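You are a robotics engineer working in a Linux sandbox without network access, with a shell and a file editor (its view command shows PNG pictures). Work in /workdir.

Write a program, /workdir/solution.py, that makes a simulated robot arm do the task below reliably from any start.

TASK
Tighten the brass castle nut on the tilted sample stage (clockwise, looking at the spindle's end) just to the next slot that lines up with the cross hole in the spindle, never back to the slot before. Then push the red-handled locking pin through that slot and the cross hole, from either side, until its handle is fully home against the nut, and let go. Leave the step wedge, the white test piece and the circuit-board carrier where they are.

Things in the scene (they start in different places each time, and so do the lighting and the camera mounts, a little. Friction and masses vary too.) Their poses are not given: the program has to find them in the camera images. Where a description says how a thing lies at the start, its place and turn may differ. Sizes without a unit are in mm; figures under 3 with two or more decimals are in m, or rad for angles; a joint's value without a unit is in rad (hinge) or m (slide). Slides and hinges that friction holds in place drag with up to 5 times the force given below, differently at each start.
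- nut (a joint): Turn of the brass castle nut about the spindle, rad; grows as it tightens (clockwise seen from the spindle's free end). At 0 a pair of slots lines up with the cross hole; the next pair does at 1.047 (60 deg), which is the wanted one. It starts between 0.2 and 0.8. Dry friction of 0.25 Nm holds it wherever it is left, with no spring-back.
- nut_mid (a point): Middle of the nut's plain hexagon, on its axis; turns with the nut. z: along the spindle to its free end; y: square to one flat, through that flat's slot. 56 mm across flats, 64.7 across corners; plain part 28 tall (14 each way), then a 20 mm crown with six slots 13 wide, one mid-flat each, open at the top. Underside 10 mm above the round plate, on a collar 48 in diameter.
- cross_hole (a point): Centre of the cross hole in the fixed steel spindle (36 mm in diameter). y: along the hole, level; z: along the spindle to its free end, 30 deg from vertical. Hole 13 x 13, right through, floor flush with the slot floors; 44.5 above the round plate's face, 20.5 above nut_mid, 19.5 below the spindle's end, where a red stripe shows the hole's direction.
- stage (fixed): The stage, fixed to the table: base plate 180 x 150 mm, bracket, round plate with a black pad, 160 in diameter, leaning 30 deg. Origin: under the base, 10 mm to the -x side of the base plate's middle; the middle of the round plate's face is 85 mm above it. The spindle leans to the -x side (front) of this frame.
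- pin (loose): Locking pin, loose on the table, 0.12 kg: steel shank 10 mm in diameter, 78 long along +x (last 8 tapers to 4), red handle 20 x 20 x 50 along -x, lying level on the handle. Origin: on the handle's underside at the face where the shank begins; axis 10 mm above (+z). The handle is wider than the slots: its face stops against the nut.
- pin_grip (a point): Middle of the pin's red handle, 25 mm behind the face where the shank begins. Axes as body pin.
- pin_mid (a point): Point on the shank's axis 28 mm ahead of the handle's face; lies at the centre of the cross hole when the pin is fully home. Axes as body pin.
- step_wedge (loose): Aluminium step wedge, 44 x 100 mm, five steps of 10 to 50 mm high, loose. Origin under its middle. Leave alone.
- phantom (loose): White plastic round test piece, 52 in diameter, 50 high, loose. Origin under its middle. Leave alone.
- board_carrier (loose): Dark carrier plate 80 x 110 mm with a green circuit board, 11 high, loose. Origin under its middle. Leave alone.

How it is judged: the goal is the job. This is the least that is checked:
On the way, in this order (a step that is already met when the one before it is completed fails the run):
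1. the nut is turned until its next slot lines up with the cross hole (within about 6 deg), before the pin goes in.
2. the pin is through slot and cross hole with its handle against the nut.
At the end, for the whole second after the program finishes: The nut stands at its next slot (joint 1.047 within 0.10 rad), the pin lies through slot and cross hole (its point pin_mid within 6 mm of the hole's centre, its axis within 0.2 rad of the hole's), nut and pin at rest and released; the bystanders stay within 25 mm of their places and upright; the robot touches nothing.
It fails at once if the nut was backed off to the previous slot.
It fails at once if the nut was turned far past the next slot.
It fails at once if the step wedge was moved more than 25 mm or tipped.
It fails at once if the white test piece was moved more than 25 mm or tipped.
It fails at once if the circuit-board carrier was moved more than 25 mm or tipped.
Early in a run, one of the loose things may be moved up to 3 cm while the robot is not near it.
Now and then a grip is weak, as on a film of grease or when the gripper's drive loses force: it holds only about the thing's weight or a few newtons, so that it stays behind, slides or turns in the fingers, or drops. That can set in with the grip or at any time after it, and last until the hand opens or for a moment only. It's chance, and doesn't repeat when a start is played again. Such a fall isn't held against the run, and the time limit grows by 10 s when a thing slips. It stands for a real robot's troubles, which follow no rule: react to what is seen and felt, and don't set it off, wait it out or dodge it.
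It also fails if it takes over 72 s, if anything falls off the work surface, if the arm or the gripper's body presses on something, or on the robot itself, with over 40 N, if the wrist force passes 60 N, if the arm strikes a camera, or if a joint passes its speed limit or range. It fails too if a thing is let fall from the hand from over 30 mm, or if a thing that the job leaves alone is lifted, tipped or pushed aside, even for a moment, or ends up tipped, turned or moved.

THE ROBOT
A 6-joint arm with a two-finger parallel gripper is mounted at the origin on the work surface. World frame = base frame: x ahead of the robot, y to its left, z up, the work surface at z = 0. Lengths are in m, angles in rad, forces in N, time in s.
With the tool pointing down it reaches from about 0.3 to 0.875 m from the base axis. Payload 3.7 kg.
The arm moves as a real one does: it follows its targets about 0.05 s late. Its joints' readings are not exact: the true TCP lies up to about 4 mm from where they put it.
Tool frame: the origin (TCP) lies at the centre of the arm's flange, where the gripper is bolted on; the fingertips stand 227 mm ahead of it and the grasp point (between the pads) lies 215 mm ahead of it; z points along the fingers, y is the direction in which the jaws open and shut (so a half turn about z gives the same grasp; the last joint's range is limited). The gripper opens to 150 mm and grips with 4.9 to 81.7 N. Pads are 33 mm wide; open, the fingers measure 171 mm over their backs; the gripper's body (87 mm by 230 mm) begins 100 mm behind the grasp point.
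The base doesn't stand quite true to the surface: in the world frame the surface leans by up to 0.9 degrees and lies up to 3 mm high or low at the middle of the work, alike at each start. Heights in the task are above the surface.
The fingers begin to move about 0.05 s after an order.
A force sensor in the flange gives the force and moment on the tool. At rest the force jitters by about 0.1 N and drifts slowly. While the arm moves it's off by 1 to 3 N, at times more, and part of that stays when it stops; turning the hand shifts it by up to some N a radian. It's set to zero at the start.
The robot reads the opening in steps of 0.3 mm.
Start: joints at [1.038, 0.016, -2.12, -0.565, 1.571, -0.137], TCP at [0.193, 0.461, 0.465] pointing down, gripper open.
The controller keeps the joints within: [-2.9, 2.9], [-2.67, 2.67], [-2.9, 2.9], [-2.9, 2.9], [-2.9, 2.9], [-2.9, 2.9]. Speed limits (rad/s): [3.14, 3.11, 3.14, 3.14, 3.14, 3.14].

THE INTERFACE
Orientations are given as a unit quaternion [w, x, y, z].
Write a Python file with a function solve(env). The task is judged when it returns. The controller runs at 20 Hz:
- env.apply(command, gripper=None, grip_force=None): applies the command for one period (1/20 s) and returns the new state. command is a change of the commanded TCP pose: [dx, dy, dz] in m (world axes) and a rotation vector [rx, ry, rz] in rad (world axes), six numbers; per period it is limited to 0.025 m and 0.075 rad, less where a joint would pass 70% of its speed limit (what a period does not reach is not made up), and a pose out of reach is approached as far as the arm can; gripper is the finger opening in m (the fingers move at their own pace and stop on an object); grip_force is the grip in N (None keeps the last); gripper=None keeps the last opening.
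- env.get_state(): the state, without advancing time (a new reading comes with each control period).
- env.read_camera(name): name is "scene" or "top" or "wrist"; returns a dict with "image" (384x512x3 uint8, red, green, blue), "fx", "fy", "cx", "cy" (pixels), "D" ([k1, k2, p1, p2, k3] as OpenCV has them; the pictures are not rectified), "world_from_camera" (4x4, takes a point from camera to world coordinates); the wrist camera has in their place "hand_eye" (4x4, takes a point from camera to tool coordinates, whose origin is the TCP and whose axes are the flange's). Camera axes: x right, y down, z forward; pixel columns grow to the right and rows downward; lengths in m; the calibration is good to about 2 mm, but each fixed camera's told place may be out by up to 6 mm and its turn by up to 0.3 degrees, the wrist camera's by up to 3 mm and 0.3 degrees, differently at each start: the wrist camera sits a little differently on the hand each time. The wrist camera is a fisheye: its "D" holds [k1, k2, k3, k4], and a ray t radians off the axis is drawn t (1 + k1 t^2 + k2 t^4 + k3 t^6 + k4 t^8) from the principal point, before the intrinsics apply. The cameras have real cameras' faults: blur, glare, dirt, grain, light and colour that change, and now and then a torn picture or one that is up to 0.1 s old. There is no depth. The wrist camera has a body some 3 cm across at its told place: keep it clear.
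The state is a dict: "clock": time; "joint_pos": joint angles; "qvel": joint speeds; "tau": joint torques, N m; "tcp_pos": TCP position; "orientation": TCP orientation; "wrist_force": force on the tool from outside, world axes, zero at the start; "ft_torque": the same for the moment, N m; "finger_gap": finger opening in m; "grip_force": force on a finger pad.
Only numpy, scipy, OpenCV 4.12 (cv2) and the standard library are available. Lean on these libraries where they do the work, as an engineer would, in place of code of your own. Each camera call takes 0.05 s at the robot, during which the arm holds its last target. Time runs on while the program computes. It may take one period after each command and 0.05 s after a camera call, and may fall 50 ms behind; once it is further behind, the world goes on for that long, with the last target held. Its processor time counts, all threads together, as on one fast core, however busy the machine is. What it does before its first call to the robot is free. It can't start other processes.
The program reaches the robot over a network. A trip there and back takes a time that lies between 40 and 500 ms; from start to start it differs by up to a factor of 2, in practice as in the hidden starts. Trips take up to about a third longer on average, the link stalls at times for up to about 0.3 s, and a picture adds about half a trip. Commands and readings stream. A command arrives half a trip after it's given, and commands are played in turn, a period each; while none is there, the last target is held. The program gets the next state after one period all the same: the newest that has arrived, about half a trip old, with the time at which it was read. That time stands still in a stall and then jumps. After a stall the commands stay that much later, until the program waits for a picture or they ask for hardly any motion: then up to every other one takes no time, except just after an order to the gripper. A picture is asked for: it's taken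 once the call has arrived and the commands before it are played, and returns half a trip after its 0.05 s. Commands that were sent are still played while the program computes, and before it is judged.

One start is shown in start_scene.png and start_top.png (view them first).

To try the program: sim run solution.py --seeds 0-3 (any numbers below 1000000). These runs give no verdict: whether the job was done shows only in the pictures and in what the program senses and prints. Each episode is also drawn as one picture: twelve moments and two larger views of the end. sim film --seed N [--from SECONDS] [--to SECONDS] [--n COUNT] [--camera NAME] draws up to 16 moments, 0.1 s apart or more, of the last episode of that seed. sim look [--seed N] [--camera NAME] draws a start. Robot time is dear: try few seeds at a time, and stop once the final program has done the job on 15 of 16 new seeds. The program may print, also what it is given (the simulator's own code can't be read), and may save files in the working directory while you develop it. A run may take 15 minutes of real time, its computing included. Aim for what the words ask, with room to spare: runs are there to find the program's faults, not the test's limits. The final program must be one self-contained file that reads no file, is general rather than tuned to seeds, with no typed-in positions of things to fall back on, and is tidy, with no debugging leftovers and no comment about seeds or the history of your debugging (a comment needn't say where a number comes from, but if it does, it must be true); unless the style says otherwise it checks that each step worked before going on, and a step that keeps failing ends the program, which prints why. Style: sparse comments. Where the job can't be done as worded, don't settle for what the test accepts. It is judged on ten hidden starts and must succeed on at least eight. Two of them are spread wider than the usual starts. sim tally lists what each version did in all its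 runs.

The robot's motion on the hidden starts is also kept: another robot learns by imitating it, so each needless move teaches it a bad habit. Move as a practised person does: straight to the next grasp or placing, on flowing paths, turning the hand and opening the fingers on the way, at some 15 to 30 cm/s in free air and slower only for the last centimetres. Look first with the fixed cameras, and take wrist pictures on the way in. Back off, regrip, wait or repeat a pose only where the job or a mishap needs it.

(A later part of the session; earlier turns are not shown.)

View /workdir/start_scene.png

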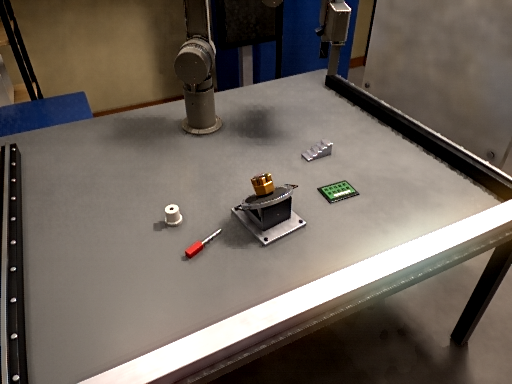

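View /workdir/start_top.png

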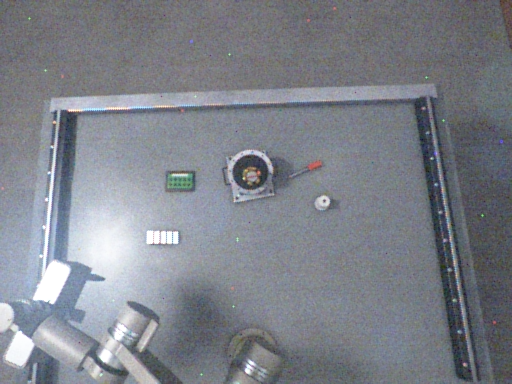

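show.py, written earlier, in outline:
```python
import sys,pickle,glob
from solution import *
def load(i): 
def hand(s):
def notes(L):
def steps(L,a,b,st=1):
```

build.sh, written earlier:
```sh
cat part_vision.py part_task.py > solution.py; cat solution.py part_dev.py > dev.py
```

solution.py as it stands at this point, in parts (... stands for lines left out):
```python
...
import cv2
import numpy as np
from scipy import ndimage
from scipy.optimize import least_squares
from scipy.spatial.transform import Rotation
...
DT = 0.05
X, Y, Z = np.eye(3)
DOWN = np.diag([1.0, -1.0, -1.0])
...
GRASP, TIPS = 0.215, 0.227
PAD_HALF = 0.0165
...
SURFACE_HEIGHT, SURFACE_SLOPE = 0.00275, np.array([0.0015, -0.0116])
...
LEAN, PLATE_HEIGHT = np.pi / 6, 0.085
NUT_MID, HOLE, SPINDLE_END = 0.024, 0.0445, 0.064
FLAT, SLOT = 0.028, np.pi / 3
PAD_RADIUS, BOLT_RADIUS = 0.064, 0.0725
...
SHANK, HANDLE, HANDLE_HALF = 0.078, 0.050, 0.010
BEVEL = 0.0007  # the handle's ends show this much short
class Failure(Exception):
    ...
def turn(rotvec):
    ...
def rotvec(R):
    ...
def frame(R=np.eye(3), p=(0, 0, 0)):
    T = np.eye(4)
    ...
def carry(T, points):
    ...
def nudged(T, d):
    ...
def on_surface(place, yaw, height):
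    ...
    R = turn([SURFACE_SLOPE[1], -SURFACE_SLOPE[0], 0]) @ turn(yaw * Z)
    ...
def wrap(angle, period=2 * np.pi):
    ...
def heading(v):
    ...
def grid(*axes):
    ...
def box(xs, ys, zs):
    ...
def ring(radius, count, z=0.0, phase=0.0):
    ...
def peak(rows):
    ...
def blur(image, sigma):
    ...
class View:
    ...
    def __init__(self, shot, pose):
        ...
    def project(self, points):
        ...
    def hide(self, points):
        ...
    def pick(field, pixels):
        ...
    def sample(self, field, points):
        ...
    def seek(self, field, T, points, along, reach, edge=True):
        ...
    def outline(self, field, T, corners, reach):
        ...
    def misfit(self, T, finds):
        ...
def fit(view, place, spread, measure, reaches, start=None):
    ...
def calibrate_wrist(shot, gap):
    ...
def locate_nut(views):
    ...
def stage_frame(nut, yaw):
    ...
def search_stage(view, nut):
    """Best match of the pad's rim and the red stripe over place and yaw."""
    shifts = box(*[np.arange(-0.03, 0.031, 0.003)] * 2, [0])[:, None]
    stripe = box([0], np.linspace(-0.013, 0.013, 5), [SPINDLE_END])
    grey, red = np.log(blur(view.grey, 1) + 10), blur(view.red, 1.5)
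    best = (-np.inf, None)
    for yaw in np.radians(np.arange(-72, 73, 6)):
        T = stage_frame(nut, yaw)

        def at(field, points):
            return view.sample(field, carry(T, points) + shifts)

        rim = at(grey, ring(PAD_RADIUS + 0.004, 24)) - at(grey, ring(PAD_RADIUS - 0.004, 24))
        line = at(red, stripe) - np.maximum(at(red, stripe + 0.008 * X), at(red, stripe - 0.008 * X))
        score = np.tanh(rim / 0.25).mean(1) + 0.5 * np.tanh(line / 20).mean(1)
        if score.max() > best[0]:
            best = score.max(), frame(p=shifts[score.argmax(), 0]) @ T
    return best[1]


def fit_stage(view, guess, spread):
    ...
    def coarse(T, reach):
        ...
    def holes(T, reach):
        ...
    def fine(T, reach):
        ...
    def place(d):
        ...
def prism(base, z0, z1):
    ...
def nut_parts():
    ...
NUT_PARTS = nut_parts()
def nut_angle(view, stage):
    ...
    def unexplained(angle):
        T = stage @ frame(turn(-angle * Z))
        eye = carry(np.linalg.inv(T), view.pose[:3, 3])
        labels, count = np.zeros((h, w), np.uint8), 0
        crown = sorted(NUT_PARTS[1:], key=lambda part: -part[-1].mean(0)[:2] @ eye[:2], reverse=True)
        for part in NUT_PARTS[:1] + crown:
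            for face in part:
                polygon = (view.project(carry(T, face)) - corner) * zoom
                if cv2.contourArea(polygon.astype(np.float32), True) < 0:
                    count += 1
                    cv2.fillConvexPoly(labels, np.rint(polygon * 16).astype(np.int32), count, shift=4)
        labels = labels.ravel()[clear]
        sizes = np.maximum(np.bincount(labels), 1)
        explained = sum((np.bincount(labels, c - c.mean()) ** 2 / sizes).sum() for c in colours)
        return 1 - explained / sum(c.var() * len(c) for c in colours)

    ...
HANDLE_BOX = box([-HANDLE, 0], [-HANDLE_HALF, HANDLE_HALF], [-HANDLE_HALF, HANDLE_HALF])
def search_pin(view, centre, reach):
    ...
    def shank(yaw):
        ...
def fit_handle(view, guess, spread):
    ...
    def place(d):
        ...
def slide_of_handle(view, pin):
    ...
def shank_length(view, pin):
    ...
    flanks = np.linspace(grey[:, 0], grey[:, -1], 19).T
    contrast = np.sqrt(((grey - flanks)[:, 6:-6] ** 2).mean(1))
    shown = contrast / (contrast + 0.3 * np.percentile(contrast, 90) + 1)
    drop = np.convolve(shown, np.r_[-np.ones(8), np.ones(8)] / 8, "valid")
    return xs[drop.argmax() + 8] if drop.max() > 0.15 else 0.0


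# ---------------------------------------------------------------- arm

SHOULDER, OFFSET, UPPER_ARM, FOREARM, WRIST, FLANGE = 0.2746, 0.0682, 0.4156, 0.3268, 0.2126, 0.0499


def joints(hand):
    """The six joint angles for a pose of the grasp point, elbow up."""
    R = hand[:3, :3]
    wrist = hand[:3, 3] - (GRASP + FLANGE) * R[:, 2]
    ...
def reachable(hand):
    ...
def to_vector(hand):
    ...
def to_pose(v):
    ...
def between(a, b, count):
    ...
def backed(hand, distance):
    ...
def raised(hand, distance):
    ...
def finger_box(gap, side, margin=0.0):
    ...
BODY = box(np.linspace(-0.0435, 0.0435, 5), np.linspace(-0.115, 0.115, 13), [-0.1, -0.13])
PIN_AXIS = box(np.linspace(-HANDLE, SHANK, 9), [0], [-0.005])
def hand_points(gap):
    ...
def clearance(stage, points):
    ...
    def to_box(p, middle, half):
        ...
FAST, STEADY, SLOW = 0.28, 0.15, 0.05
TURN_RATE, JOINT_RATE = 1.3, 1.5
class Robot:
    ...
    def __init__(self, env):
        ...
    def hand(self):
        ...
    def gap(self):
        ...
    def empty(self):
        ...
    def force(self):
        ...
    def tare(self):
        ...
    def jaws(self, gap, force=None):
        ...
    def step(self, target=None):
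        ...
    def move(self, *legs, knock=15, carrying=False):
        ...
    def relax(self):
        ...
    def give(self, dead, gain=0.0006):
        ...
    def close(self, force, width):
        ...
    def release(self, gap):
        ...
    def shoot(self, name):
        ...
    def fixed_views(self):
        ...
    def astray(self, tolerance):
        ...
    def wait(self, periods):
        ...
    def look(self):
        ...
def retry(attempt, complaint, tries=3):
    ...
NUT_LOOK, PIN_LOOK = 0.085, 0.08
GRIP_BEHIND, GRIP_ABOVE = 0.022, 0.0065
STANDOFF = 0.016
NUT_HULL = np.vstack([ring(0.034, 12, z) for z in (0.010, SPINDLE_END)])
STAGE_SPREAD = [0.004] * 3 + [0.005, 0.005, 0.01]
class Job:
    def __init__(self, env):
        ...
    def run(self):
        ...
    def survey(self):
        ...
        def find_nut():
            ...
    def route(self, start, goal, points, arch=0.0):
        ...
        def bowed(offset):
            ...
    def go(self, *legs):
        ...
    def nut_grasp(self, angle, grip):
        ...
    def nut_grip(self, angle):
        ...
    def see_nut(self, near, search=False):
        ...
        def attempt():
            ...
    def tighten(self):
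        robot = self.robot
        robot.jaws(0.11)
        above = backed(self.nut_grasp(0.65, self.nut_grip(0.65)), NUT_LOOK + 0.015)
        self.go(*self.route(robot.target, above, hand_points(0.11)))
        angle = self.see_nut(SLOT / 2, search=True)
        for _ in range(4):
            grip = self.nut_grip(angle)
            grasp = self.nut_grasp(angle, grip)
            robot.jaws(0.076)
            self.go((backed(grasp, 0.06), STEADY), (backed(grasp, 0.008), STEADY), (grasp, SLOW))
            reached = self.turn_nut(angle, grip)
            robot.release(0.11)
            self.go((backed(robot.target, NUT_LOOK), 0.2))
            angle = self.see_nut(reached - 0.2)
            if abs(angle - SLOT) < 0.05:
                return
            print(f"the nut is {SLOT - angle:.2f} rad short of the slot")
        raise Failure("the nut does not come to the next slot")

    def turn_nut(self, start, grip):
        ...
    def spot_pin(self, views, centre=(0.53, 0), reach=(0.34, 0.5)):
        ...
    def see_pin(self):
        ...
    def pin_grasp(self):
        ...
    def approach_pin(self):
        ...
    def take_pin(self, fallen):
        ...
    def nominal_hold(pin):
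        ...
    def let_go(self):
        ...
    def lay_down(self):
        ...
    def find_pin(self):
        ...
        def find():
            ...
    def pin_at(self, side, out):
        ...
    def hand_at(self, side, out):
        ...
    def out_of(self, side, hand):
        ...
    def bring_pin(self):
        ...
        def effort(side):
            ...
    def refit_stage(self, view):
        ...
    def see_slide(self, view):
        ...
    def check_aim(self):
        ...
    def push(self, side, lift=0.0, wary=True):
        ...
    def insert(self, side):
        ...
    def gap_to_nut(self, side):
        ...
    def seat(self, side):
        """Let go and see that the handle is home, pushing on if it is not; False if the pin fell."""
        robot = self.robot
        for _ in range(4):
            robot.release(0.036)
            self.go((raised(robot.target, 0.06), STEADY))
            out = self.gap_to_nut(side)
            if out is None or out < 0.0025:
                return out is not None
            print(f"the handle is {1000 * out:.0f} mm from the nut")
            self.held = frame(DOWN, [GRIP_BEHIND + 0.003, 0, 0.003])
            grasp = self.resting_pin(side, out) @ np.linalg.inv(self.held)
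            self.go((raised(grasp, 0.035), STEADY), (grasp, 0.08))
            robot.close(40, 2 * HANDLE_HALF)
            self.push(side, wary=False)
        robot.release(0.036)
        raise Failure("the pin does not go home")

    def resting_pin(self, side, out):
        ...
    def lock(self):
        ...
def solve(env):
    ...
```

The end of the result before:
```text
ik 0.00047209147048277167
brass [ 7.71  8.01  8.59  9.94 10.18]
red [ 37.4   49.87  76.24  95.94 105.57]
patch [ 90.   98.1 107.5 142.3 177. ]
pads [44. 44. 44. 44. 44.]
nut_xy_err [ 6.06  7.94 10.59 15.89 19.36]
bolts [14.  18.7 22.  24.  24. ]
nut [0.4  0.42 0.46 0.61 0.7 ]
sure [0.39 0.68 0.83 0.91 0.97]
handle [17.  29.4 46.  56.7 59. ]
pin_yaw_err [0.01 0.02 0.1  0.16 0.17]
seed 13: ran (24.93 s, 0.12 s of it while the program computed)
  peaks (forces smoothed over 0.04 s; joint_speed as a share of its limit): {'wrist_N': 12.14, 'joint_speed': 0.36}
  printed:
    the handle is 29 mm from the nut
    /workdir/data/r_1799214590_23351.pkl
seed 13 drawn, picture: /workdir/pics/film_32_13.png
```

```bash
cd /workdir; python3 - <<'E'
s=open('part_task.py').read()
def rep(a,b):
    global s
    assert s.count(a)==1,a
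    s=s.replace(a,b)
rep("""            if abs(angle - SLOT) < 0.05:
                return
""","""            if abs(angle - SLOT) < 0.05:
                print(f"the nut is at its slot ({angle:.3f} rad)")
                return
""")
rep("""            if out is None or out < 0.0025:
                return out is not None
""","""            if out is None:
                return False
            if out < 0.0025:
                print(f"the pin is home (seen {1000 * out:.1f} mm from the nut)")
                return True
""")
rep("""# ---------------------------------------------------------------- arm

""","""# ---------------------------------------------------------------- arm

""")
open('part_task.py','w').write(s)
s=open('part_vision.py').read()
rep("np.arange(-0.03, 0.031, 0.003)","np.arange(-0.036, 0.037, 0.003)")
rep("key=lambda part: -part[-1].mean(0)[:2] @ eye[:2], reverse=True)","key=lambda part: part[-1].mean(0)[:2] @ eye[:2])")
open('part_vision.py','w').write(s)
E
sh build.sh; sed -n '/^# -* arm/,$p' solution.py; awk 'length>118' solution.py
```

```text
# ---------------------------------------------------------------- arm

SHOULDER, OFFSET, UPPER_ARM, FOREARM, WRIST, FLANGE = 0.2746, 0.0682, 0.4156, 0.3268, 0.2126, 0.0499


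def joints(hand):
    """The six joint angles for a pose of the grasp point, elbow up."""
    R = hand[:3, :3]
    wrist = hand[:3, 3] - (GRASP + FLANGE) * R[:, 2]
    swing = heading(wrist) - np.arcsin(min(OFFSET / np.hypot(*wrist[:2]), 1))
    base = turn(swing * Z)
    z = R[:, 2] @ base
    pitch, side = np.arctan2(-z[2], z[0]), np.arcsin(z[1])
    link = turn(pitch * Y)
    reach, _, rise = wrist @ base - WRIST * link[:, 2] - SHOULDER * Z
    cosine = (reach ** 2 + rise ** 2 - UPPER_ARM ** 2 - FOREARM ** 2) / (2 * UPPER_ARM * FOREARM)
    elbow = np.arccos(np.clip(cosine, -1, 1))
    shoulder = np.arctan2(reach, rise) - np.arctan2(FOREARM * np.sin(elbow), UPPER_ARM + FOREARM * np.cos(elbow))
    _, s, c = R[:, 0] @ base @ link @ turn(side * Z)
    return np.array([swing, shoulder, -elbow, pitch - shoulder - elbow, np.pi / 2 + side, np.arctan2(-s, c)])


def reachable(hand):
    q = joints(hand)
    return q[1] > -0.6 and -2.75 < q[2] < -0.3 and abs(q[3]) < 2.75 and abs(q[5]) < 2.86


def to_vector(hand):
    """Place, tilt and yaw; the yaw is unwrapped as the last joint has to turn."""
    tilt = Rotation.align_vectors(hand[:3, 2], -Z)[0]
    yaw = heading(tilt.inv().apply(hand[:3, 0]))
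    natural = heading(hand[:3, 3]) - joints(hand)[5]
    return np.r_[hand[:3, 3], tilt.as_rotvec()[:2], natural + wrap(yaw - natural)]


def to_pose(v):
    return frame(turn([v[3], v[4], 0]) @ turn(v[5] * Z) @ DOWN, v[:3])


def between(a, b, count):
    return [to_pose(v) for v in np.linspace(to_vector(a), to_vector(b), count)]


def backed(hand, distance):
    return hand @ frame(p=-distance * Z)


def raised(hand, distance):
    return frame(p=distance * Z) @ hand


def finger_box(gap, side, margin=0.0):
    return box([-PAD_HALF - margin, PAD_HALF + margin],
               side * np.array([gap / 2 - margin, gap / 2 + 0.0105 + margin]), [-0.1, TIPS - GRASP + margin])


BODY = box(np.linspace(-0.0435, 0.0435, 5), np.linspace(-0.115, 0.115, 13), [-0.1, -0.13])
PIN_AXIS = box(np.linspace(-HANDLE, SHANK, 9), [0], [-0.005])


def hand_points(gap):
    fingers = box([-PAD_HALF, PAD_HALF], [-gap / 2 - 0.0105, gap / 2 + 0.0105], np.linspace(-0.08, 0.012, 5))
    return np.vstack([BODY, fingers])


def clearance(stage, points):
    """Least distance from the points to the stage with its nut."""
    def to_box(p, middle, half):
        return np.linalg.norm(np.maximum(abs(p - middle) - half, 0), axis=1)

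    p = carry(np.linalg.inv(stage), points)
    upright = p @ turn(-LEAN * Y).T
    radial = np.c_[np.hypot(p[:, 0], p[:, 1]), np.zeros(len(p)), p[:, 2]]
    return np.min([to_box(radial, [0, 0, -0.006], [0.08, 0, 0.006]),
                   to_box(radial, [0, 0, 0.03], [0.033, 0, 0.034]),
                   to_box(p, [0, 0, -0.006], [0.034, 0.1, 0.005]),
                   to_box(upright, [0.01, 0, -0.079], [0.09, 0.075, 0.006]),
                   to_box(upright, [0.015, 0, -0.055], [0.055, 0.05, 0.03])])


FAST, STEADY, SLOW = 0.28, 0.15, 0.05
TURN_RATE, JOINT_RATE = 1.3, 1.5


class Robot:
    """The arm, commanded by the pose of its grasp point."""

    def __init__(self, env):
        self.env = env
        self.state = env.get_state()
        self.target = self.hand
        self.fresh = True
        self.order = {}
        self.bias = np.zeros(3)
        self.hand_eye = None

    @property
    def hand(self):
        R = Rotation.from_quat(self.state["orientation"], scalar_first=True).as_matrix()
        return frame(R, self.state["tcp_pos"] + GRASP * R[:, 2])

    @property
    def gap(self):
        return self.state["finger_gap"]

    @property
    def empty(self):
        return self.gap < 0.015

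    @property
    def force(self):
        return self.state["wrist_force"] - self.bias

    def tare(self):
        self.bias = np.array(self.state["wrist_force"])

    def jaws(self, gap, force=None):
        """The order goes out with the next step."""
        self.order = {"gripper": gap, "grip_force": force}

    def step(self, target=None):
        target = self.target if target is None else target
        new, old = backed(target, GRASP), backed(self.target, GRASP)
        state = self.env.apply(np.r_[new[:3, 3] - old[:3, 3], rotvec(new[:3, :3] @ old[:3, :3].T)], **self.order)
        self.fresh = state["clock"] > self.state["clock"]
        self.state, self.target, self.order = state, target, {}

    def move(self, *legs, knock=15, carrying=False):
        """Flow through (pose, speed) legs. Returns False if a knock or a lost pin cut it short."""
        knots, times, last = [to_vector(self.target)], [0.0], self.target
        for pose, speed in legs:
            knots.append(to_vector(pose))
            d = knots[-1] - knots[-2]
            times.append(times[-1] + max(np.linalg.norm(d[:3]) / speed, np.linalg.norm(d[3:]) / TURN_RATE,
                                         np.linalg.norm((backed(pose, GRASP) - backed(last, GRASP))[:3, 3]) / 0.33,
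                                         abs(wrap(joints(pose) - joints(last))).max() / JOINT_RATE, 1e-3))
            last = pose
        window = np.hanning(15 if times[-1] > 0.3 else 7)[1:-1]
        clock = np.arange(2 - len(window), np.ceil(times[-1] / DT) + len(window)) * DT
        path = [np.convolve(np.interp(clock, times, k), window / window.sum(), "valid")
                for k in np.transpose(knots)]
        limit = knock + np.linalg.norm(self.force)
        for v in np.transpose(path):
            self.step(to_pose(v))
            load = np.linalg.norm(self.force)
            if load > limit:
                self.relax()
                return False
            if carrying and self.empty:
                return False
            if load < 5:
                self.bias = self.bias + 0.25 * self.force  # the sensor's zero wanders as the hand turns
        return True

    def relax(self):
        """Take the load off: aim for where the hand is."""
        for _ in range(3):
            offset = self.hand[:3, 3] - self.target[:3, 3]
            self.step(frame(p=offset * min(1, 0.02 / max(np.linalg.norm(offset), 1e-6))) @ self.target)
            if np.linalg.norm(offset) < 0.02:
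                return

    def give(self, dead, gain=0.0006):
        """The small shift that eases the force on the hand."""
        force = self.force
        size = np.linalg.norm(force)
        return self.fresh * gain * DT * force * np.clip(size - dead, 0, 25) / max(size, 1e-6)

    def close(self, force, width):
        """Close the jaws, letting the hand centre itself on the thing."""
        self.jaws(0.0, force)
        gaps = []
        for _ in range(40):
            self.step(frame(p=self.give(3.0)) @ self.target)
            if self.fresh:
                gaps.append(self.gap)
            if len(gaps) > 3 and gaps[-3] - gaps[-1] < 0.0005 and self.gap < min(width + 0.01, gaps[0] - 0.002):
                break

    def release(self, gap):
        """Open towards gap and wait until the jaws are clear of what they held."""
        clear = min(self.gap + 0.006, gap - 0.001)
        self.jaws(gap, 40)
        for _ in range(40):
            self.step()
            if self.gap > clear:
                return
        raise Failure("the jaws do not open")

    def shoot(self, name):
        shot = self.env.read_camera(name)
        self.state = self.env.get_state()
        return shot

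    def fixed_views(self):
        shots = [self.shoot(name) for name in ("top", "scene")]
        return [View(shot, np.array(shot["world_from_camera"])) for shot in shots]

    def astray(self, tolerance):
        d = to_vector(self.hand) - to_vector(self.target)
        return np.linalg.norm(d[:3]) > tolerance or np.linalg.norm(d[3:]) > 3 * tolerance

    def wait(self, periods):
        for _ in range(periods):
            self.step()

    def look(self):
        """A wrist view from rest, with the hand itself masked."""
        self.wait(2)
        shot = self.shoot("wrist")
        if self.astray(0.004):
            self.wait(4)
            shot = self.shoot("wrist")
            if self.astray(0.002):
                self.target = self.hand  # the controller drops what a joint's limit leaves undone
        hand = self.hand
        view = View(shot, backed(hand, GRASP) @ self.hand_eye)
        for side in (-1, 1):
            view.hide(carry(hand, finger_box(self.gap, side, 0.001)))
        view.hide(carry(hand, box([-0.1, 0.017], [-0.3, 0.3], [-0.1])))
        return view


def retry(attempt, complaint, tries=3):
    for _ in range(tries):
        result = attempt()
        if result is not None:
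            return result
    raise Failure(complaint)


# ---------------------------------------------------------------- the job

NUT_LOOK, PIN_LOOK = 0.085, 0.08
GRIP_BEHIND, GRIP_ABOVE = 0.022, 0.0065
STANDOFF = 0.016
NUT_HULL = np.vstack([ring(0.034, 12, z) for z in (0.010, SPINDLE_END)])
STAGE_SPREAD = [0.004] * 3 + [0.005, 0.005, 0.01]


class Job:
    def __init__(self, env):
        self.robot = Robot(env)
        self.stage = None
        self.pin = None  # where it was last seen lying
        self.held = None  # its pose in the hand

    def run(self):
        self.survey()
        self.tighten()
        self.lock()

    def survey(self):
        robot = self.robot

        def find_nut():
            views = robot.fixed_views()
            nut = locate_nut(views)
            return None if nut is None else (nut, views)

        nut, views = retry(find_nut, "the fixed cameras do not show the nut")
        self.stage = stage_frame(nut, 0.0)
        self.pin = self.spot_pin(views)
        for _ in range(3):
            shot = robot.shoot("wrist")
            corrected = calibrate_wrist(shot, robot.gap)
            robot.hand_eye = shot["hand_eye"] if corrected is None else corrected
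            if corrected is not None:
                break

    def route(self, start, goal, points, arch=0.0):
        """Legs from start to goal, bowed up and outward only as far as stage and elbow require."""
        line = between(start, goal, 13)[1:-1]
        bulge = np.sin(np.pi * np.arange(1, 12) / 12) ** 0.7
        outward = turn(heading(line[5][:3, 3]) * Z)[:, 0]

        def bowed(offset):
            return [frame(p=b * offset) @ pose for b, pose in zip(bulge, line)]

        for lift in arch + np.arange(0, 0.13, 0.02):
            if all(clearance(self.stage, carry(pose, points)) > 0.017 for pose in bowed(lift * Z)):
                break
        for out in np.arange(0, 0.09, 0.02):
            poses = bowed(lift * Z + out * outward)
            if all(joints(pose)[2] > -2.8 for pose in poses):
                break
        return [(pose, FAST) for pose in poses + [goal]]

    def go(self, *legs):
        if not self.robot.move(*legs):
            raise Failure("the hand ran into something")

    # -- nut

    def nut_grasp(self, angle, grip):
        pitch, flats = grip
        R = turn((flats - angle) * Z) @ turn(pitch * Y) @ DOWN
        return self.stage @ frame(R, (NUT_MID + 0.004) * Z)

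    def nut_grip(self, angle):
        """The pair of flats, and the least tip from the spindle's line, that the elbow allows."""
        for flats in (SLOT, 0, 2 * SLOT):
            for pitch in np.radians(np.arange(0, 41, 5)):
                poses = [self.nut_grasp(a, (pitch, flats)) for a in (angle, (angle + SLOT) / 2, SLOT)]
                if all(reachable(backed(pose, d)) for pose in poses for d in (0, NUT_LOOK)):
                    return pitch, flats
        raise Failure("the nut is out of reach")

    def see_nut(self, near, search=False):
        """Update the stage's pose and return the nut's angle, the one closest to near."""
        def attempt():
            view = self.robot.look()
            if search:
                guess = search_stage(view, carry(self.stage, 0.031 * Z))
                stage = fit_stage(view, guess, [0.01, 0.01, 0.004, 0.005, 0.005, 0.1])
            else:
                stage = fit_stage(view, self.stage, STAGE_SPREAD)
            angle = None if stage is None else nut_angle(view, stage)
            if angle is None:
                return None
            self.stage = stage
            return near + wrap(angle - near, SLOT)

        return retry(attempt, "the wrist camera does not show the nut", 4)

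    def tighten(self):
        robot = self.robot
        robot.jaws(0.11)
        above = backed(self.nut_grasp(0.65, self.nut_grip(0.65)), NUT_LOOK + 0.015)
        self.go(*self.route(robot.target, above, hand_points(0.11)))
        angle = self.see_nut(SLOT / 2, search=True)
        for _ in range(4):
            grip = self.nut_grip(angle)
            grasp = self.nut_grasp(angle, grip)
            robot.jaws(0.076)
            self.go((backed(grasp, 0.06), STEADY), (backed(grasp, 0.008), STEADY), (grasp, SLOW))
            reached = self.turn_nut(angle, grip)
            robot.release(0.11)
            self.go((backed(robot.target, NUT_LOOK), 0.2))
            angle = self.see_nut(reached - 0.2)
            if abs(angle - SLOT) < 0.05:
                print(f"the nut is at its slot ({angle:.3f} rad)")
                return
            print(f"the nut is {SLOT - angle:.2f} rad short of the slot")
        raise Failure("the nut does not come to the next slot")

    def turn_nut(self, start, grip):
        """Grip the flats and turn; returns how far the hand got before any slip."""
        robot = self.robot
        robot.close(20, 2 * FLAT)
        robot.jaws(0.0, 80)
        shift = robot.target[:3, 3] - self.nut_grasp(start, grip)[:3, 3]
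        steps = int((0.5 + abs(SLOT - start) / 0.8) / DT)
        for share in np.r_[0.5 - 0.5 * np.cos(np.linspace(0, np.pi, steps)), 1, 1]:
            angle = start + share * (SLOT - start)
            shift = shift + robot.give(4.0)
            robot.step(frame(p=shift) @ self.nut_grasp(angle, grip))
            prised = robot.gap > 2 * FLAT + 0.004 and share > 0.1
            if prised or np.linalg.norm(robot.force) > 40:
                break
        return angle

    # -- finding and taking the pin

    def spot_pin(self, views, centre=(0.53, 0), reach=(0.34, 0.5)):
        """Rough pose of the pin from the view that shows its shank best, or None."""
        for view in views:
            view.hide(carry(self.stage, NUT_HULL))
        pins = [pin for pin in (search_pin(view, centre, reach) for view in views) if pin]
        return max(pins, key=lambda pin: pin[1])[0] if pins else None

    def see_pin(self):
        view = self.robot.look()
        view.hide(carry(self.stage, NUT_HULL))
        found = search_pin(view, carry(self.pin, -HANDLE / 2 * X), (0.12, 0.12))
        if found is None:
            return None
        pin, sure = found
        if sure < 0.25 and pin[:3, 0] @ self.pin[:3, 0] < 0:
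            pin = pin @ frame(turn(np.pi * Z), -HANDLE * X)
        return fit_handle(view, pin, [0.005, 0.005, 1e-4, 1e-3, 1e-3, 0.1])

    def pin_grasp(self):
        """Hand pose on the handle, shank on the camera's side, and the opening it needs.

        The hand leans if its body would meet the stage, and skews if the last joint runs out."""
        square = self.pin @ frame(DOWN, [-GRIP_BEHIND, 0, GRIP_ABOVE])
        options = box(np.arange(-4, 5) * 0.1, np.arange(-3, 4) * 0.2, np.arange(-8, 9) * 0.05)
        travel = abs(wrap(joints(square)[5] + options[:, 2]) - self.robot.state["joint_pos"][5])
        best = (0.004, None, None)
        for roll, pitch, skew in options[np.argsort(abs(options) @ [2, 1, 4] + 0.25 * travel)]:
            hand = raised(square, 0.015 * abs(pitch) + 0.022 * abs(roll))
            hand = hand @ frame(turn(skew * Z) @ turn(roll * X) @ turn(pitch * Y))
            gap = 0.038 + 0.04 * abs(skew) + 0.015 * abs(roll)
            points = [carry(raised(hand, h), hand_points(gap)) for h in (0, 0.03)]
            if skew:
                points.append(carry(square @ frame(turn(skew * Z), GRIP_ABOVE * Z), PIN_AXIS + GRIP_BEHIND * X))
            room = clearance(self.stage, np.vstack(points))
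            if room > best[0] and reachable(hand) and reachable(raised(hand, PIN_LOOK)):
                best = room, hand, gap
                if room > 0.012:
                    break
        if best[1] is None:
            raise Failure("the pin lies where the hand cannot take it")
        return best[1:]

    def approach_pin(self):
        """Go above the pin and place it by the wrist camera; returns whether it is there."""
        robot = self.robot
        grasp, gap = self.pin_grasp()
        robot.jaws(gap + 0.012)
        above = raised(grasp, PIN_LOOK) @ frame(p=-0.035 * X)
        d = to_vector(above) - to_vector(robot.target)
        if np.linalg.norm(d[:3]) > 0.05 or np.linalg.norm(d[3:]) > 0.5:
            self.go(*self.route(robot.target, above, hand_points(0.07)))
        for _ in range(3):
            pin = self.see_pin()
            if pin is not None:
                self.pin = pin
                return True
        return False

    def take_pin(self, fallen):
        """Grip the lying pin; returns whether it is held firmly."""
        robot = self.robot
        grasp, gap = self.pin_grasp()
        robot.jaws(gap)
        last = (0.05, 0.018) if fallen else (0.008, 0.03)  # a fallen pin may lie on something
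        legs = self.route(robot.target, raised(grasp, 0.06), hand_points(gap))
        if not robot.move(*[(pose, STEADY) for pose, _ in legs], (raised(grasp, last[0]), STEADY),
                          (grasp, last[1]), knock=8):
            self.go((raised(robot.target, 0.003), SLOW))
        robot.close(40, 2 * HANDLE_HALF)
        pin = np.linalg.inv(robot.target) @ self.pin
        self.held = self.nominal_hold(pin)
        widest = 2 * HANDLE_HALF * (1 + abs(pin[1, 2])) + 0.003
        return not robot.empty and robot.gap < widest and robot.state["grip_force"] > 20

    @staticmethod
    def nominal_hold(pin):
        """The jaws centre and square the handle; its slide, height and pitch stay as they were."""
        return frame(turn(-np.arcsin(pin[2, 0]) * Y) @ DOWN, pin[:3, 3] * [1, 0, 1])

    def let_go(self):
        robot = self.robot
        robot.release(0.04)
        self.go((raised(robot.target, PIN_LOOK), 0.2))

    def lay_down(self):
        """Put a pin that shifted in the jaws back, pivoting it level about its tip."""
        robot = self.robot
        rest = self.pin_grasp()[0]
        length = SHANK + GRIP_BEHIND
        arc = [frame(p=length * ((1 - np.cos(a)) * self.pin[:3, 0] + np.sin(a) * Z)) @ rest
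               for a in np.linspace(np.pi / 2, 0, 9)]
        top = raised(arc[0], 0.04)
        robot.move(*self.route(robot.target, top, hand_points(0.02), 0.03), carrying=True)
        if robot.empty:
            return False
        robot.jaws(0.0, 10)
        robot.move(*[(pose, 0.08) for pose in arc[:-1]], (arc[-1], 0.03), knock=20)
        self.let_go()
        return True

    def find_pin(self):
        """Look for the pin from where the hand is, then with the arm out of the way."""
        robot = self.robot
        robot.jaws(0.11)
        self.go((raised(robot.target, max(0.19 - robot.target[2, 3], 0.01)), 0.2))

        def find():
            pin = self.spot_pin([robot.look()], robot.hand[:3, 3], (0.25, 0.25))
            return self.spot_pin(robot.fixed_views()) if pin is None else pin

        self.pin = find()
        if self.pin is None:
            above = backed(self.nut_grasp(SLOT, self.nut_grip(SLOT)), 0.15)
            self.go(*self.route(robot.target, above, hand_points(0.11)))
            self.pin = retry(find, "the pin is not in sight")

    # -- putting the pin in

    def pin_at(self, side, out):
        """The pin's pose on the hole's line, out short of home."""
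        x = -side * self.stage[:3, 1]
        y = np.cross(Z, x) / np.linalg.norm(np.cross(Z, x))
        return frame(np.c_[x, y, np.cross(x, y)], carry(self.stage, [0, side * (FLAT + out), HOLE]))

    def hand_at(self, side, out):
        return self.pin_at(side, out) @ np.linalg.inv(self.held)

    def out_of(self, side, hand):
        return side * carry(np.linalg.inv(self.stage), (hand @ self.held)[:3, 3])[1] - FLAT

    def bring_pin(self):
        """Carry the pin to the quicker end of the hole; returns that side."""
        robot = self.robot
        lifted = raised(robot.target, 0.09)

        def effort(side):
            goal = self.hand_at(side, SHANK + STANDOFF)
            d = to_vector(goal) - to_vector(lifted)
            across = side * carry(np.linalg.inv(self.stage), lifted[:3, 3])[1] < 0
            return max(np.linalg.norm(d[:3]) / FAST, abs(d[5]) / TURN_RATE) + across + 9 * (not reachable(goal))

        side = min((-1, 1), key=effort)
        points = np.vstack([hand_points(0.02), carry(self.held, PIN_AXIS)])
        legs = self.route(lifted, self.hand_at(side, SHANK + STANDOFF), points, 0.035)
        return side if robot.move((lifted, 0.2), *legs, carrying=True) else None

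    def refit_stage(self, view):
        stage = fit_stage(view, self.stage, STAGE_SPREAD)
        if stage is not None:
            self.stage = stage

    def see_slide(self, view):
        """Update how far along the jaws the handle sits; returns whether it was seen."""
        view.hide(carry(self.stage, NUT_HULL))
        slide = slide_of_handle(view, self.robot.hand @ self.held)
        if slide is not None:
            self.held = self.held @ frame(p=slide * X)
        return slide is not None

    def check_aim(self):
        """Before the hole: refresh the stage's pose; returns whether the pin still sits well."""
        for _ in range(2):
            view = self.robot.look()
            view.hide(carry(self.robot.hand @ self.held, box([0, SHANK], [-0.007, 0.007], [0])))
            self.refit_stage(view)
            if self.see_slide(view) and PAD_HALF + 0.002 < self.held[0, 3] < 0.04:
                if abs(shank_length(view, self.robot.hand @ self.held) - SHANK) < 0.0035:
                    return True
        return False

    def push(self, side, lift=0.0, wary=True):
        """Feed the pin along the hole, giving way sideways. Returns whether it felt firmly home.

        A wary push also stops at a light, lasting drag, as of a pin sliding in the jaws."""
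        robot = self.robot
        axis = -side * self.stage[:3, 1]
        out = self.out_of(side, robot.target)
        start, shift = to_vector(robot.target) - to_vector(self.hand_at(side, out)), np.zeros(3)
        dragging = 0
        for i in range(240):
            resist = -robot.force @ axis
            dragging = dragging + 1 if wary and resist > 3 and out > 0.005 else 0
            if resist > (7 if out < 0.005 else 12) or out < -0.003 or dragging > 6 or robot.empty:
                break
            speed = np.interp(out, [0.003, 0.012, 0.04, 0.06, SHANK, SHANK + 0.008],
                              [0.014, 0.05, 0.05, 0.03, 0.03, 0.05])
            out -= robot.fresh * DT * speed * min(1, (i + 1) / 4) * np.clip(1.3 - resist / 8, 0.2, 1)
            give = robot.give(2.0, 0.0008)
            shift += give - axis * (give @ axis)
            fade = max(0, 1 - (i + 1) / 7)
            goal = raised(self.hand_at(side, out), lift * (1 - fade))
            robot.step(frame(p=shift) @ to_pose(to_vector(goal) + fade * start))
        robot.wait(2)
        firm = -robot.force @ axis > 5.5 and abs(self.out_of(side, robot.hand)) < 0.002
        robot.relax()
        return firm

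    def insert(self, side):
        """Push the pin in far enough to stay; False if it has to be gripped anew first."""
        robot = self.robot
        lift = 0.0
        for _ in range(3):
            if not self.check_aim():
                return False
            if self.push(side, lift):
                return True
            before = self.held[0, 3]
            holding = self.see_slide(robot.look()) and self.held[0, 3] > before - 0.002
            if holding and 0.002 < self.out_of(side, robot.hand) < SHANK - 0.014:
                if self.push(side, lift, wary=False):
                    return True
                self.see_slide(robot.look())
            out = self.out_of(side, robot.hand)
            if out < 0.04 or robot.empty:
                return True
            print(f"the pin stopped {1000 * out:.0f} mm short")
            robot.move((raised(self.hand_at(side, SHANK + STANDOFF), lift), 0.08), carrying=True)
            if robot.empty:
                return True
            # The slot is open at the top: a high tip meets the spindle, a low one the nut's flat.
            lift += 0.0035 if out > SHANK - 0.005 else -0.0035
        return False

    def gap_to_nut(self, side):
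        """How far the released pin's handle is from the nut, or None if it is not in the hole."""
        for _ in range(2):
            view = self.robot.look()
            self.refit_stage(view)
            view.hide(carry(self.stage, NUT_HULL * [0.85, 0.85, 1]))
            slide = slide_of_handle(view, self.resting_pin(side, 0))
            if slide is not None and -0.06 < slide < 0.005:
                return -slide
        return None

    def seat(self, side):
        """Let go and see that the handle is home, pushing on if it is not; False if the pin fell."""
        robot = self.robot
        for _ in range(4):
            robot.release(0.036)
            self.go((raised(robot.target, 0.06), STEADY))
            out = self.gap_to_nut(side)
            if out is None:
                return False
            if out < 0.0025:
                print(f"the pin is home (seen {1000 * out:.1f} mm from the nut)")
                return True
            print(f"the handle is {1000 * out:.0f} mm from the nut")
            self.held = frame(DOWN, [GRIP_BEHIND + 0.003, 0, 0.003])
            grasp = self.resting_pin(side, out) @ np.linalg.inv(self.held)
            self.go((raised(grasp, 0.035), STEADY), (grasp, 0.08))
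            robot.close(40, 2 * HANDLE_HALF)
            self.push(side, wary=False)
        robot.release(0.036)
        raise Failure("the pin does not go home")

    def resting_pin(self, side, out):
        """Let go, the pin drops to the slot's floor and its handle sags by the play in the hole."""
        sag = 0.003 / min(0.046, SHANK - out - 0.006)
        return self.pin_at(side, 0) @ frame(turn(-sag * Y), -0.0015 * Z) @ frame(p=-out * X)

    def lock(self):
        robot = self.robot
        fallen = False
        for _ in range(5):
            if self.pin is None:
                self.find_pin()
            if not self.approach_pin():
                print("the pin is not where it was seen")
                self.pin = None
                continue
            if not self.take_pin(fallen):
                print("the grip on the pin is not firm")
                self.let_go()
                continue
            side = self.bring_pin()
            if side is not None and self.insert(side):
                if self.seat(side):
                    return
            elif not robot.empty:
                print("the pin shifted in the jaws")
                if self.lay_down():
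                    continue
            print("the pin was lost")
            self.pin, fallen = None, True
        raise Failure("the pin does not go into the hole")


def solve(env):
    try:
        Job(env).run()
    except Failure as failure:
        print("stopped:", failure)
```

```bash
cd /workdir; python3 - <<'E'
s=open('part_task.py').read()
def rep(a,b):
    global s
    assert s.count(a)==1,a
    s=s.replace(a,b)
rep('''    def tare(self):
        self.bias = np.array(self.state["wrist_force"])

''','')
rep("""            if load < 5:
                self.bias = self.bias + 0.25 * self.force  # the sensor's zero wanders as the hand turns
""","""            self.bias = self.bias + 0.25 * self.force / max(1, load / 3)  # the sensor's zero wanders
""")
rep("raised(robot.target, 0.09)","raised(robot.target, 0.11)")
rep("points, 0.035)","points, 0.03)")
rep("def finger_box(gap, side, margin=0.0)","def finger_box(gap, side, margin)")
open('part_task.py','w').write(s)
E
sh build.sh; python3 - <<'E'
from show import *
print([round(max(abs(s['ft_torque']@hand(s)[:3,2]) for s,_,_ in L['steps'] if 55<s['finger_gap']*1e3<58).item(),2) for L in map(load,range(-16,0))])
E
sim run solution.py --seeds 100-107 | grep -v printed
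```

```text
[0.55, 0.56, 0.58, 1.24, 1.02, 0.47, 1.1, 1.06, 1.05, 0.88, 1.26, 0.9, 1.27, 1.07, 0.87, 0.4]
seed 100: ran (19.97 s, 0.14 s of it while the program computed)
  peaks (forces smoothed over 0.04 s; joint_speed as a share of its limit): {'wrist_N': 11.48, 'joint_speed': 0.48}
    the nut is at its slot (1.048 rad)
    the pin is home (seen -0.3 mm from the nut)
seed 101: ran (22.57 s, 0.13 s of it while the program computed)
  peaks (forces smoothed over 0.04 s; joint_speed as a share of its limit): {'wrist_N': 10.21, 'joint_speed': 0.44}
    the nut is at its slot (1.041 rad)
    the pin is home (seen -1.3 mm from the nut)
seed 102: ran (22.91 s, 0.14 s of it while the program computed)
  peaks (forces smoothed over 0.04 s; joint_speed as a share of its limit): {'wrist_N': 9.4, 'joint_speed': 0.4}
    the nut is at its slot (1.047 rad)
    the pin is home (seen 0.2 mm from the nut)
seed 103: ran (21.13 s, 0.14 s of it while the program computed)
  peaks (forces smoothed over 0.04 s; joint_speed as a share of its limit): {'wrist_N': 14.7, 'joint_speed': 0.37}
    the nut is at its slot (1.046 rad)
    the pin is home (seen -0.8 mm from the nut)
seed 104: ran (24.0 s, 0.12 s of it while the program computed)
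  peaks (forces smoothed over 0.04 s; joint_speed as a share of its limit): {'wrist_N': 10.74, 'joint_speed': 0.36}
    the nut is at its slot (1.052 rad)
    the pin is not where it was seen
    the pin is home (seen 0.7 mm from the nut)
seed 105: ran (21.84 s, 0.15 s of it while the program computed)
  peaks (forces smoothed over 0.04 s; joint_speed as a share of its limit): {'wrist_N': 12.78, 'joint_speed': 0.44}
    the nut is at its slot (1.042 rad)
    the pin is home (seen 0.2 mm from the nut)
seed 106: ran (29.13 s, 0.4 s of it while the program computed)
  peaks (forces smoothed over 0.04 s; joint_speed as a share of its limit): {'wrist_N': 9.82, 'joint_speed': 0.43}
    the nut is at its slot (1.048 rad)
    the pin was lost
    the pin was lost
    stopped: the pin lies where the hand cannot take it
seed 107: ran (20.57 s, 0.14 s of it while the program computed)
  peaks (forces smoothed over 0.04 s; joint_speed as a share of its limit): {'wrist_N': 6.8, 'joint_speed': 0.49}
    the nut is at its slot (1.034 rad)
    the pin is home (seen 0.2 mm from the nut)
seed 100 drawn, picture: /workdir/pics/film_40_100.png
seed 101 drawn, picture: /workdir/pics/film_40_101.png
seed 102 drawn, picture: /workdir/pics/film_40_102.png
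seed 103 drawn, picture: /workdir/pics/film_40_103.png
seed 104 drawn, picture: /workdir/pics/film_40_104.png
seed 105 drawn, picture: /workdir/pics/film_40_105.png
seed 106 drawn, picture: /workdir/pics/film_40_106.png
seed 107 drawn, picture: /workdir/pics/film_40_107.png
8 run
```

```bash
cd /workdir; sim film --seed 106 --from 11 --to 27.5 --n 16 --camera wrist; sim film --seed 104 --from 9 --to 14.5 --n 12 --camera wrist
```

View /workdir/pics/film_40_106.png

```text
picture: /workdir/pics/part_0_106.png
picture: /workdir/pics/part_1_104.png
```

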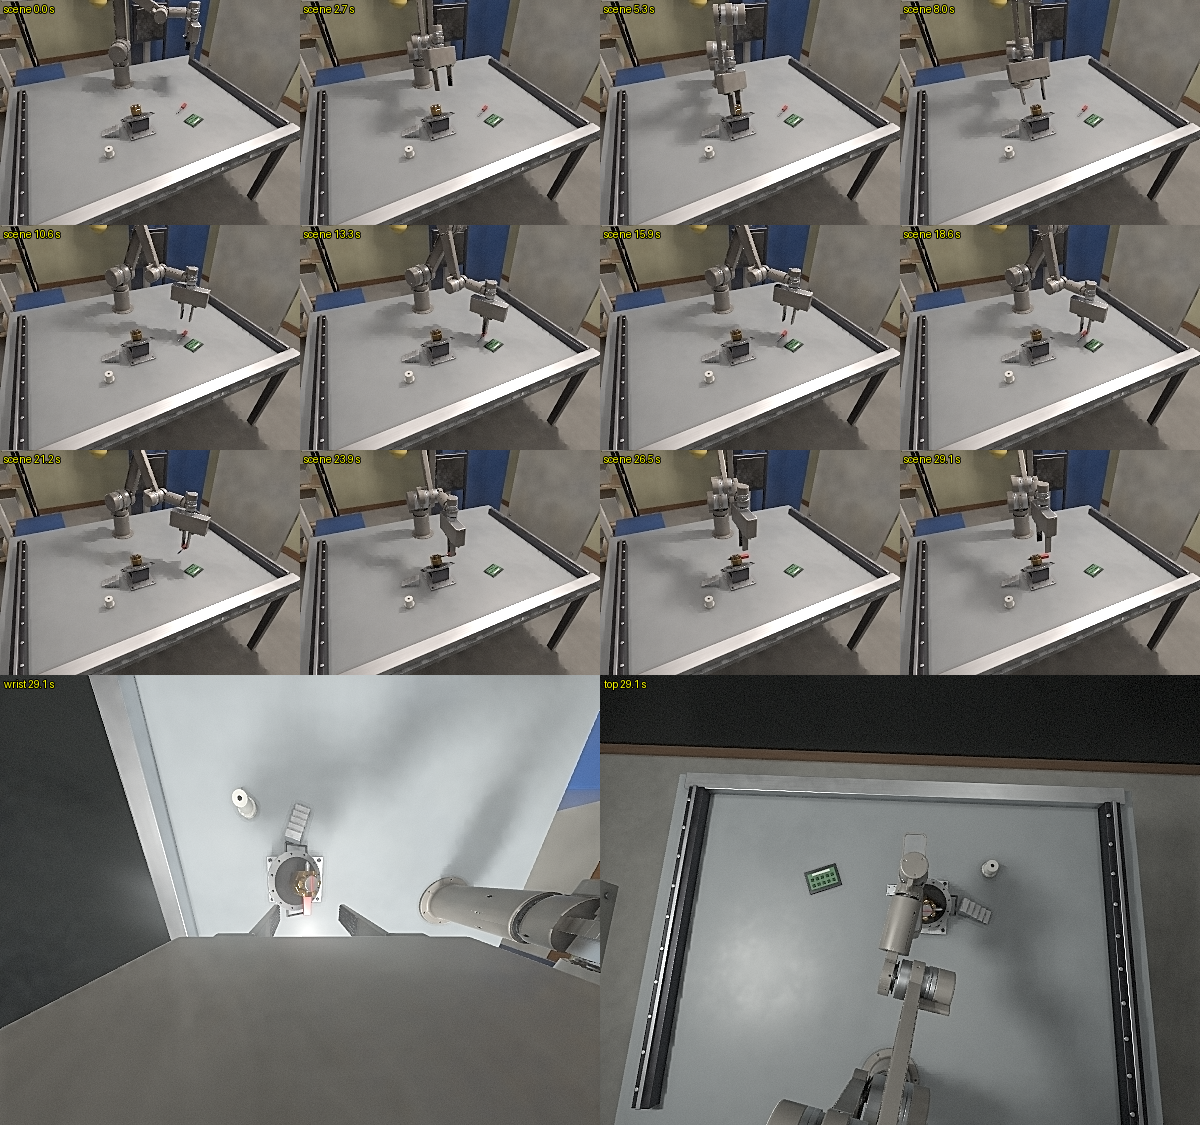

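```bash
cd /workdir; sim run dev.py --seeds 104,106 | grep -v -E "drawn|peaks"; python3 - <<'E'
from show import *
rows=[]
for i in(-2,-1):
    L=load(i);notes(L);W=[c['image'] for n,c,s in L['pics'] if n=='wrist'][3:9]
    W+=[W[0]*0]*(6-len(W))
    rows.append(np.hstack([cv2.resize(w[90:270,190:340],None,fx=2.15,fy=2.15,interpolation=cv2.INTER_CUBIC) for w in W]))
cv2.imwrite('pics/a.png',np.vstack(rows)[...,::-1])
E
```

View /workdir/pics/a.png

```text
seed 104: ran (24.21 s, 0.18 s of it while the program computed)
  printed:
    the nut is at its slot (1.047 rad)
    the pin is not where it was seen
    the pin is home (seen 0.7 mm from the nut)
    /workdir/data/r_1799214708_2074.pkl
seed 106: ran (21.82 s, 0.43 s of it while the program computed)
  printed:
    the nut is at its slot (1.045 rad)
    the pin was lost
    stopped: the pin lies where the hand cannot take it
    /workdir/data/r_1799214707_2077.pkl
2 run
0.00 locate_nut 1 0 [ 0.51 -0.08  0.12]
0.00 calibrate_wrist 2 0 (array([ 70.87, -17.76,  20.81]), array([-9.96, -9.96, 89.64]))
0.00 nut_grip 2 0 (np.float64(0.08726646259971647), 1.0471975511965976)
3.17 fit_stage 3 57 (array([519.96, -84.68,  88.82]), array([-0.55,  0.11, -1.36]))
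3.17 nut_angle 3 57 0.3576948632590929
3.17 nut_grip 3 57 (np.float64(0.08726646259971647), 1.0471975511965976)
4.88 close 3 95 None
4.88 turn_nut 3 124 1.0471975511965976
6.83 release 3 130 None
8.28 fit_stage 4 153 (array([519.67, -84.38,  88.33]), array([-0.46,  0.20, -1.34]))
8.28 nut_angle 4 153 -0.002286969538964547
8.28 pin_grasp 4 153 (array([-0.01, -0.00, -0.94]), np.float64(0.038))
10.61 fit_handle 5 195 (array([504.12, 243.13,  10.67]), array([ -0.56,  -0.42, -58.23]))
10.61 pin_grasp 5 195 (array([-0.01, -0.00, -1.02]), np.float64(0.038))
12.38 close 5 236 None
10.61 take_pin 5 236 True
12.78 bring_pin 5 275 1
14.82 fit_stage 6 277 (array([519.52, -83.78,  90.60]), array([-0.23,  0.01, -1.34]))
14.82 slide_of_handle 6 277 -0.0001999999999999294
14.82 shank_length 6 277 0.07850000000000001
14.73 check_aim 6 277 True
14.82 push 6 337 True
17.98 release 6 341 None
19.10 fit_stage 7 363 (array([520.03, -84.30,  90.36]), array([-0.33,  0.20, -1.28]))
19.10 slide_of_handle 7 363 0.013800000000000083
19.59 fit_stage 8 365 (array([520.07, -84.18,  90.36]), array([-0.37,  0.23, -1.34]))
19.59 slide_of_handle 8 365 0.013800000000000083
0.00 locate_nut 1 0 [0.68 0.08 0.12]
0.00 calibrate_wrist 2 0 (array([ 72.37, -17.11,  20.72]), array([-9.96, -9.96, 89.64]))
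0.00 nut_grip 2 0 (np.float64(0.0), 1.0471975511965976)
3.12 fit_stage 3 56 (array([685.11,  91.33,  86.66]), array([ -0.65,  -0.24, -13.10]))
3.12 nut_angle 3 56 0.35090637440208194
3.12 nut_grip 3 56 (np.float64(0.0), 1.0471975511965976)
4.72 close 3 92 None
4.72 turn_nut 3 121 1.0471975511965976
6.57 release 3 125 None
7.92 fit_stage 4 148 (array([684.69,  91.63,  86.56]), array([ -0.70,  -0.22, -13.11]))
7.92 nut_angle 4 148 -0.000692758335581481
7.92 pin_grasp 4 148 (array([-0.01, -0.00, -0.92]), np.float64(0.038))
10.09 fit_handle 5 188 None
10.31 fit_handle 6 190 None
10.53 fit_handle 7 192 None
11.80 pin_grasp 8 215 (array([-0.01, -0.00, -1.17]), np.float64(0.038))
12.97 fit_handle 9 236 (array([ 404.35, -216.46,   15.84]), array([ -0.57,  -0.42, -61.61]))
12.97 pin_grasp 9 236 (array([-0.01, -0.00, -1.08]), np.float64(0.038))
14.63 close 9 274 None
12.97 take_pin 9 274 True
14.98 bring_pin 9 335 -1
18.13 fit_stage 10 337 (array([685.25,  90.87,  87.16]), array([ -0.93,  -0.38, -13.00]))
18.13 slide_of_handle 10 337 -0.0001999999999999294
18.13 shank_length 10 337 0.07800000000000001
18.03 check_aim 10 337 True
18.13 push 10 397 True
21.24 release 10 403 None
22.64 fit_stage 11 425 (array([684.68,  90.95,  87.40]), array([ -0.95,  -0.18, -13.09]))
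22.64 slide_of_handle 11 425 -0.0006999999999999298
```

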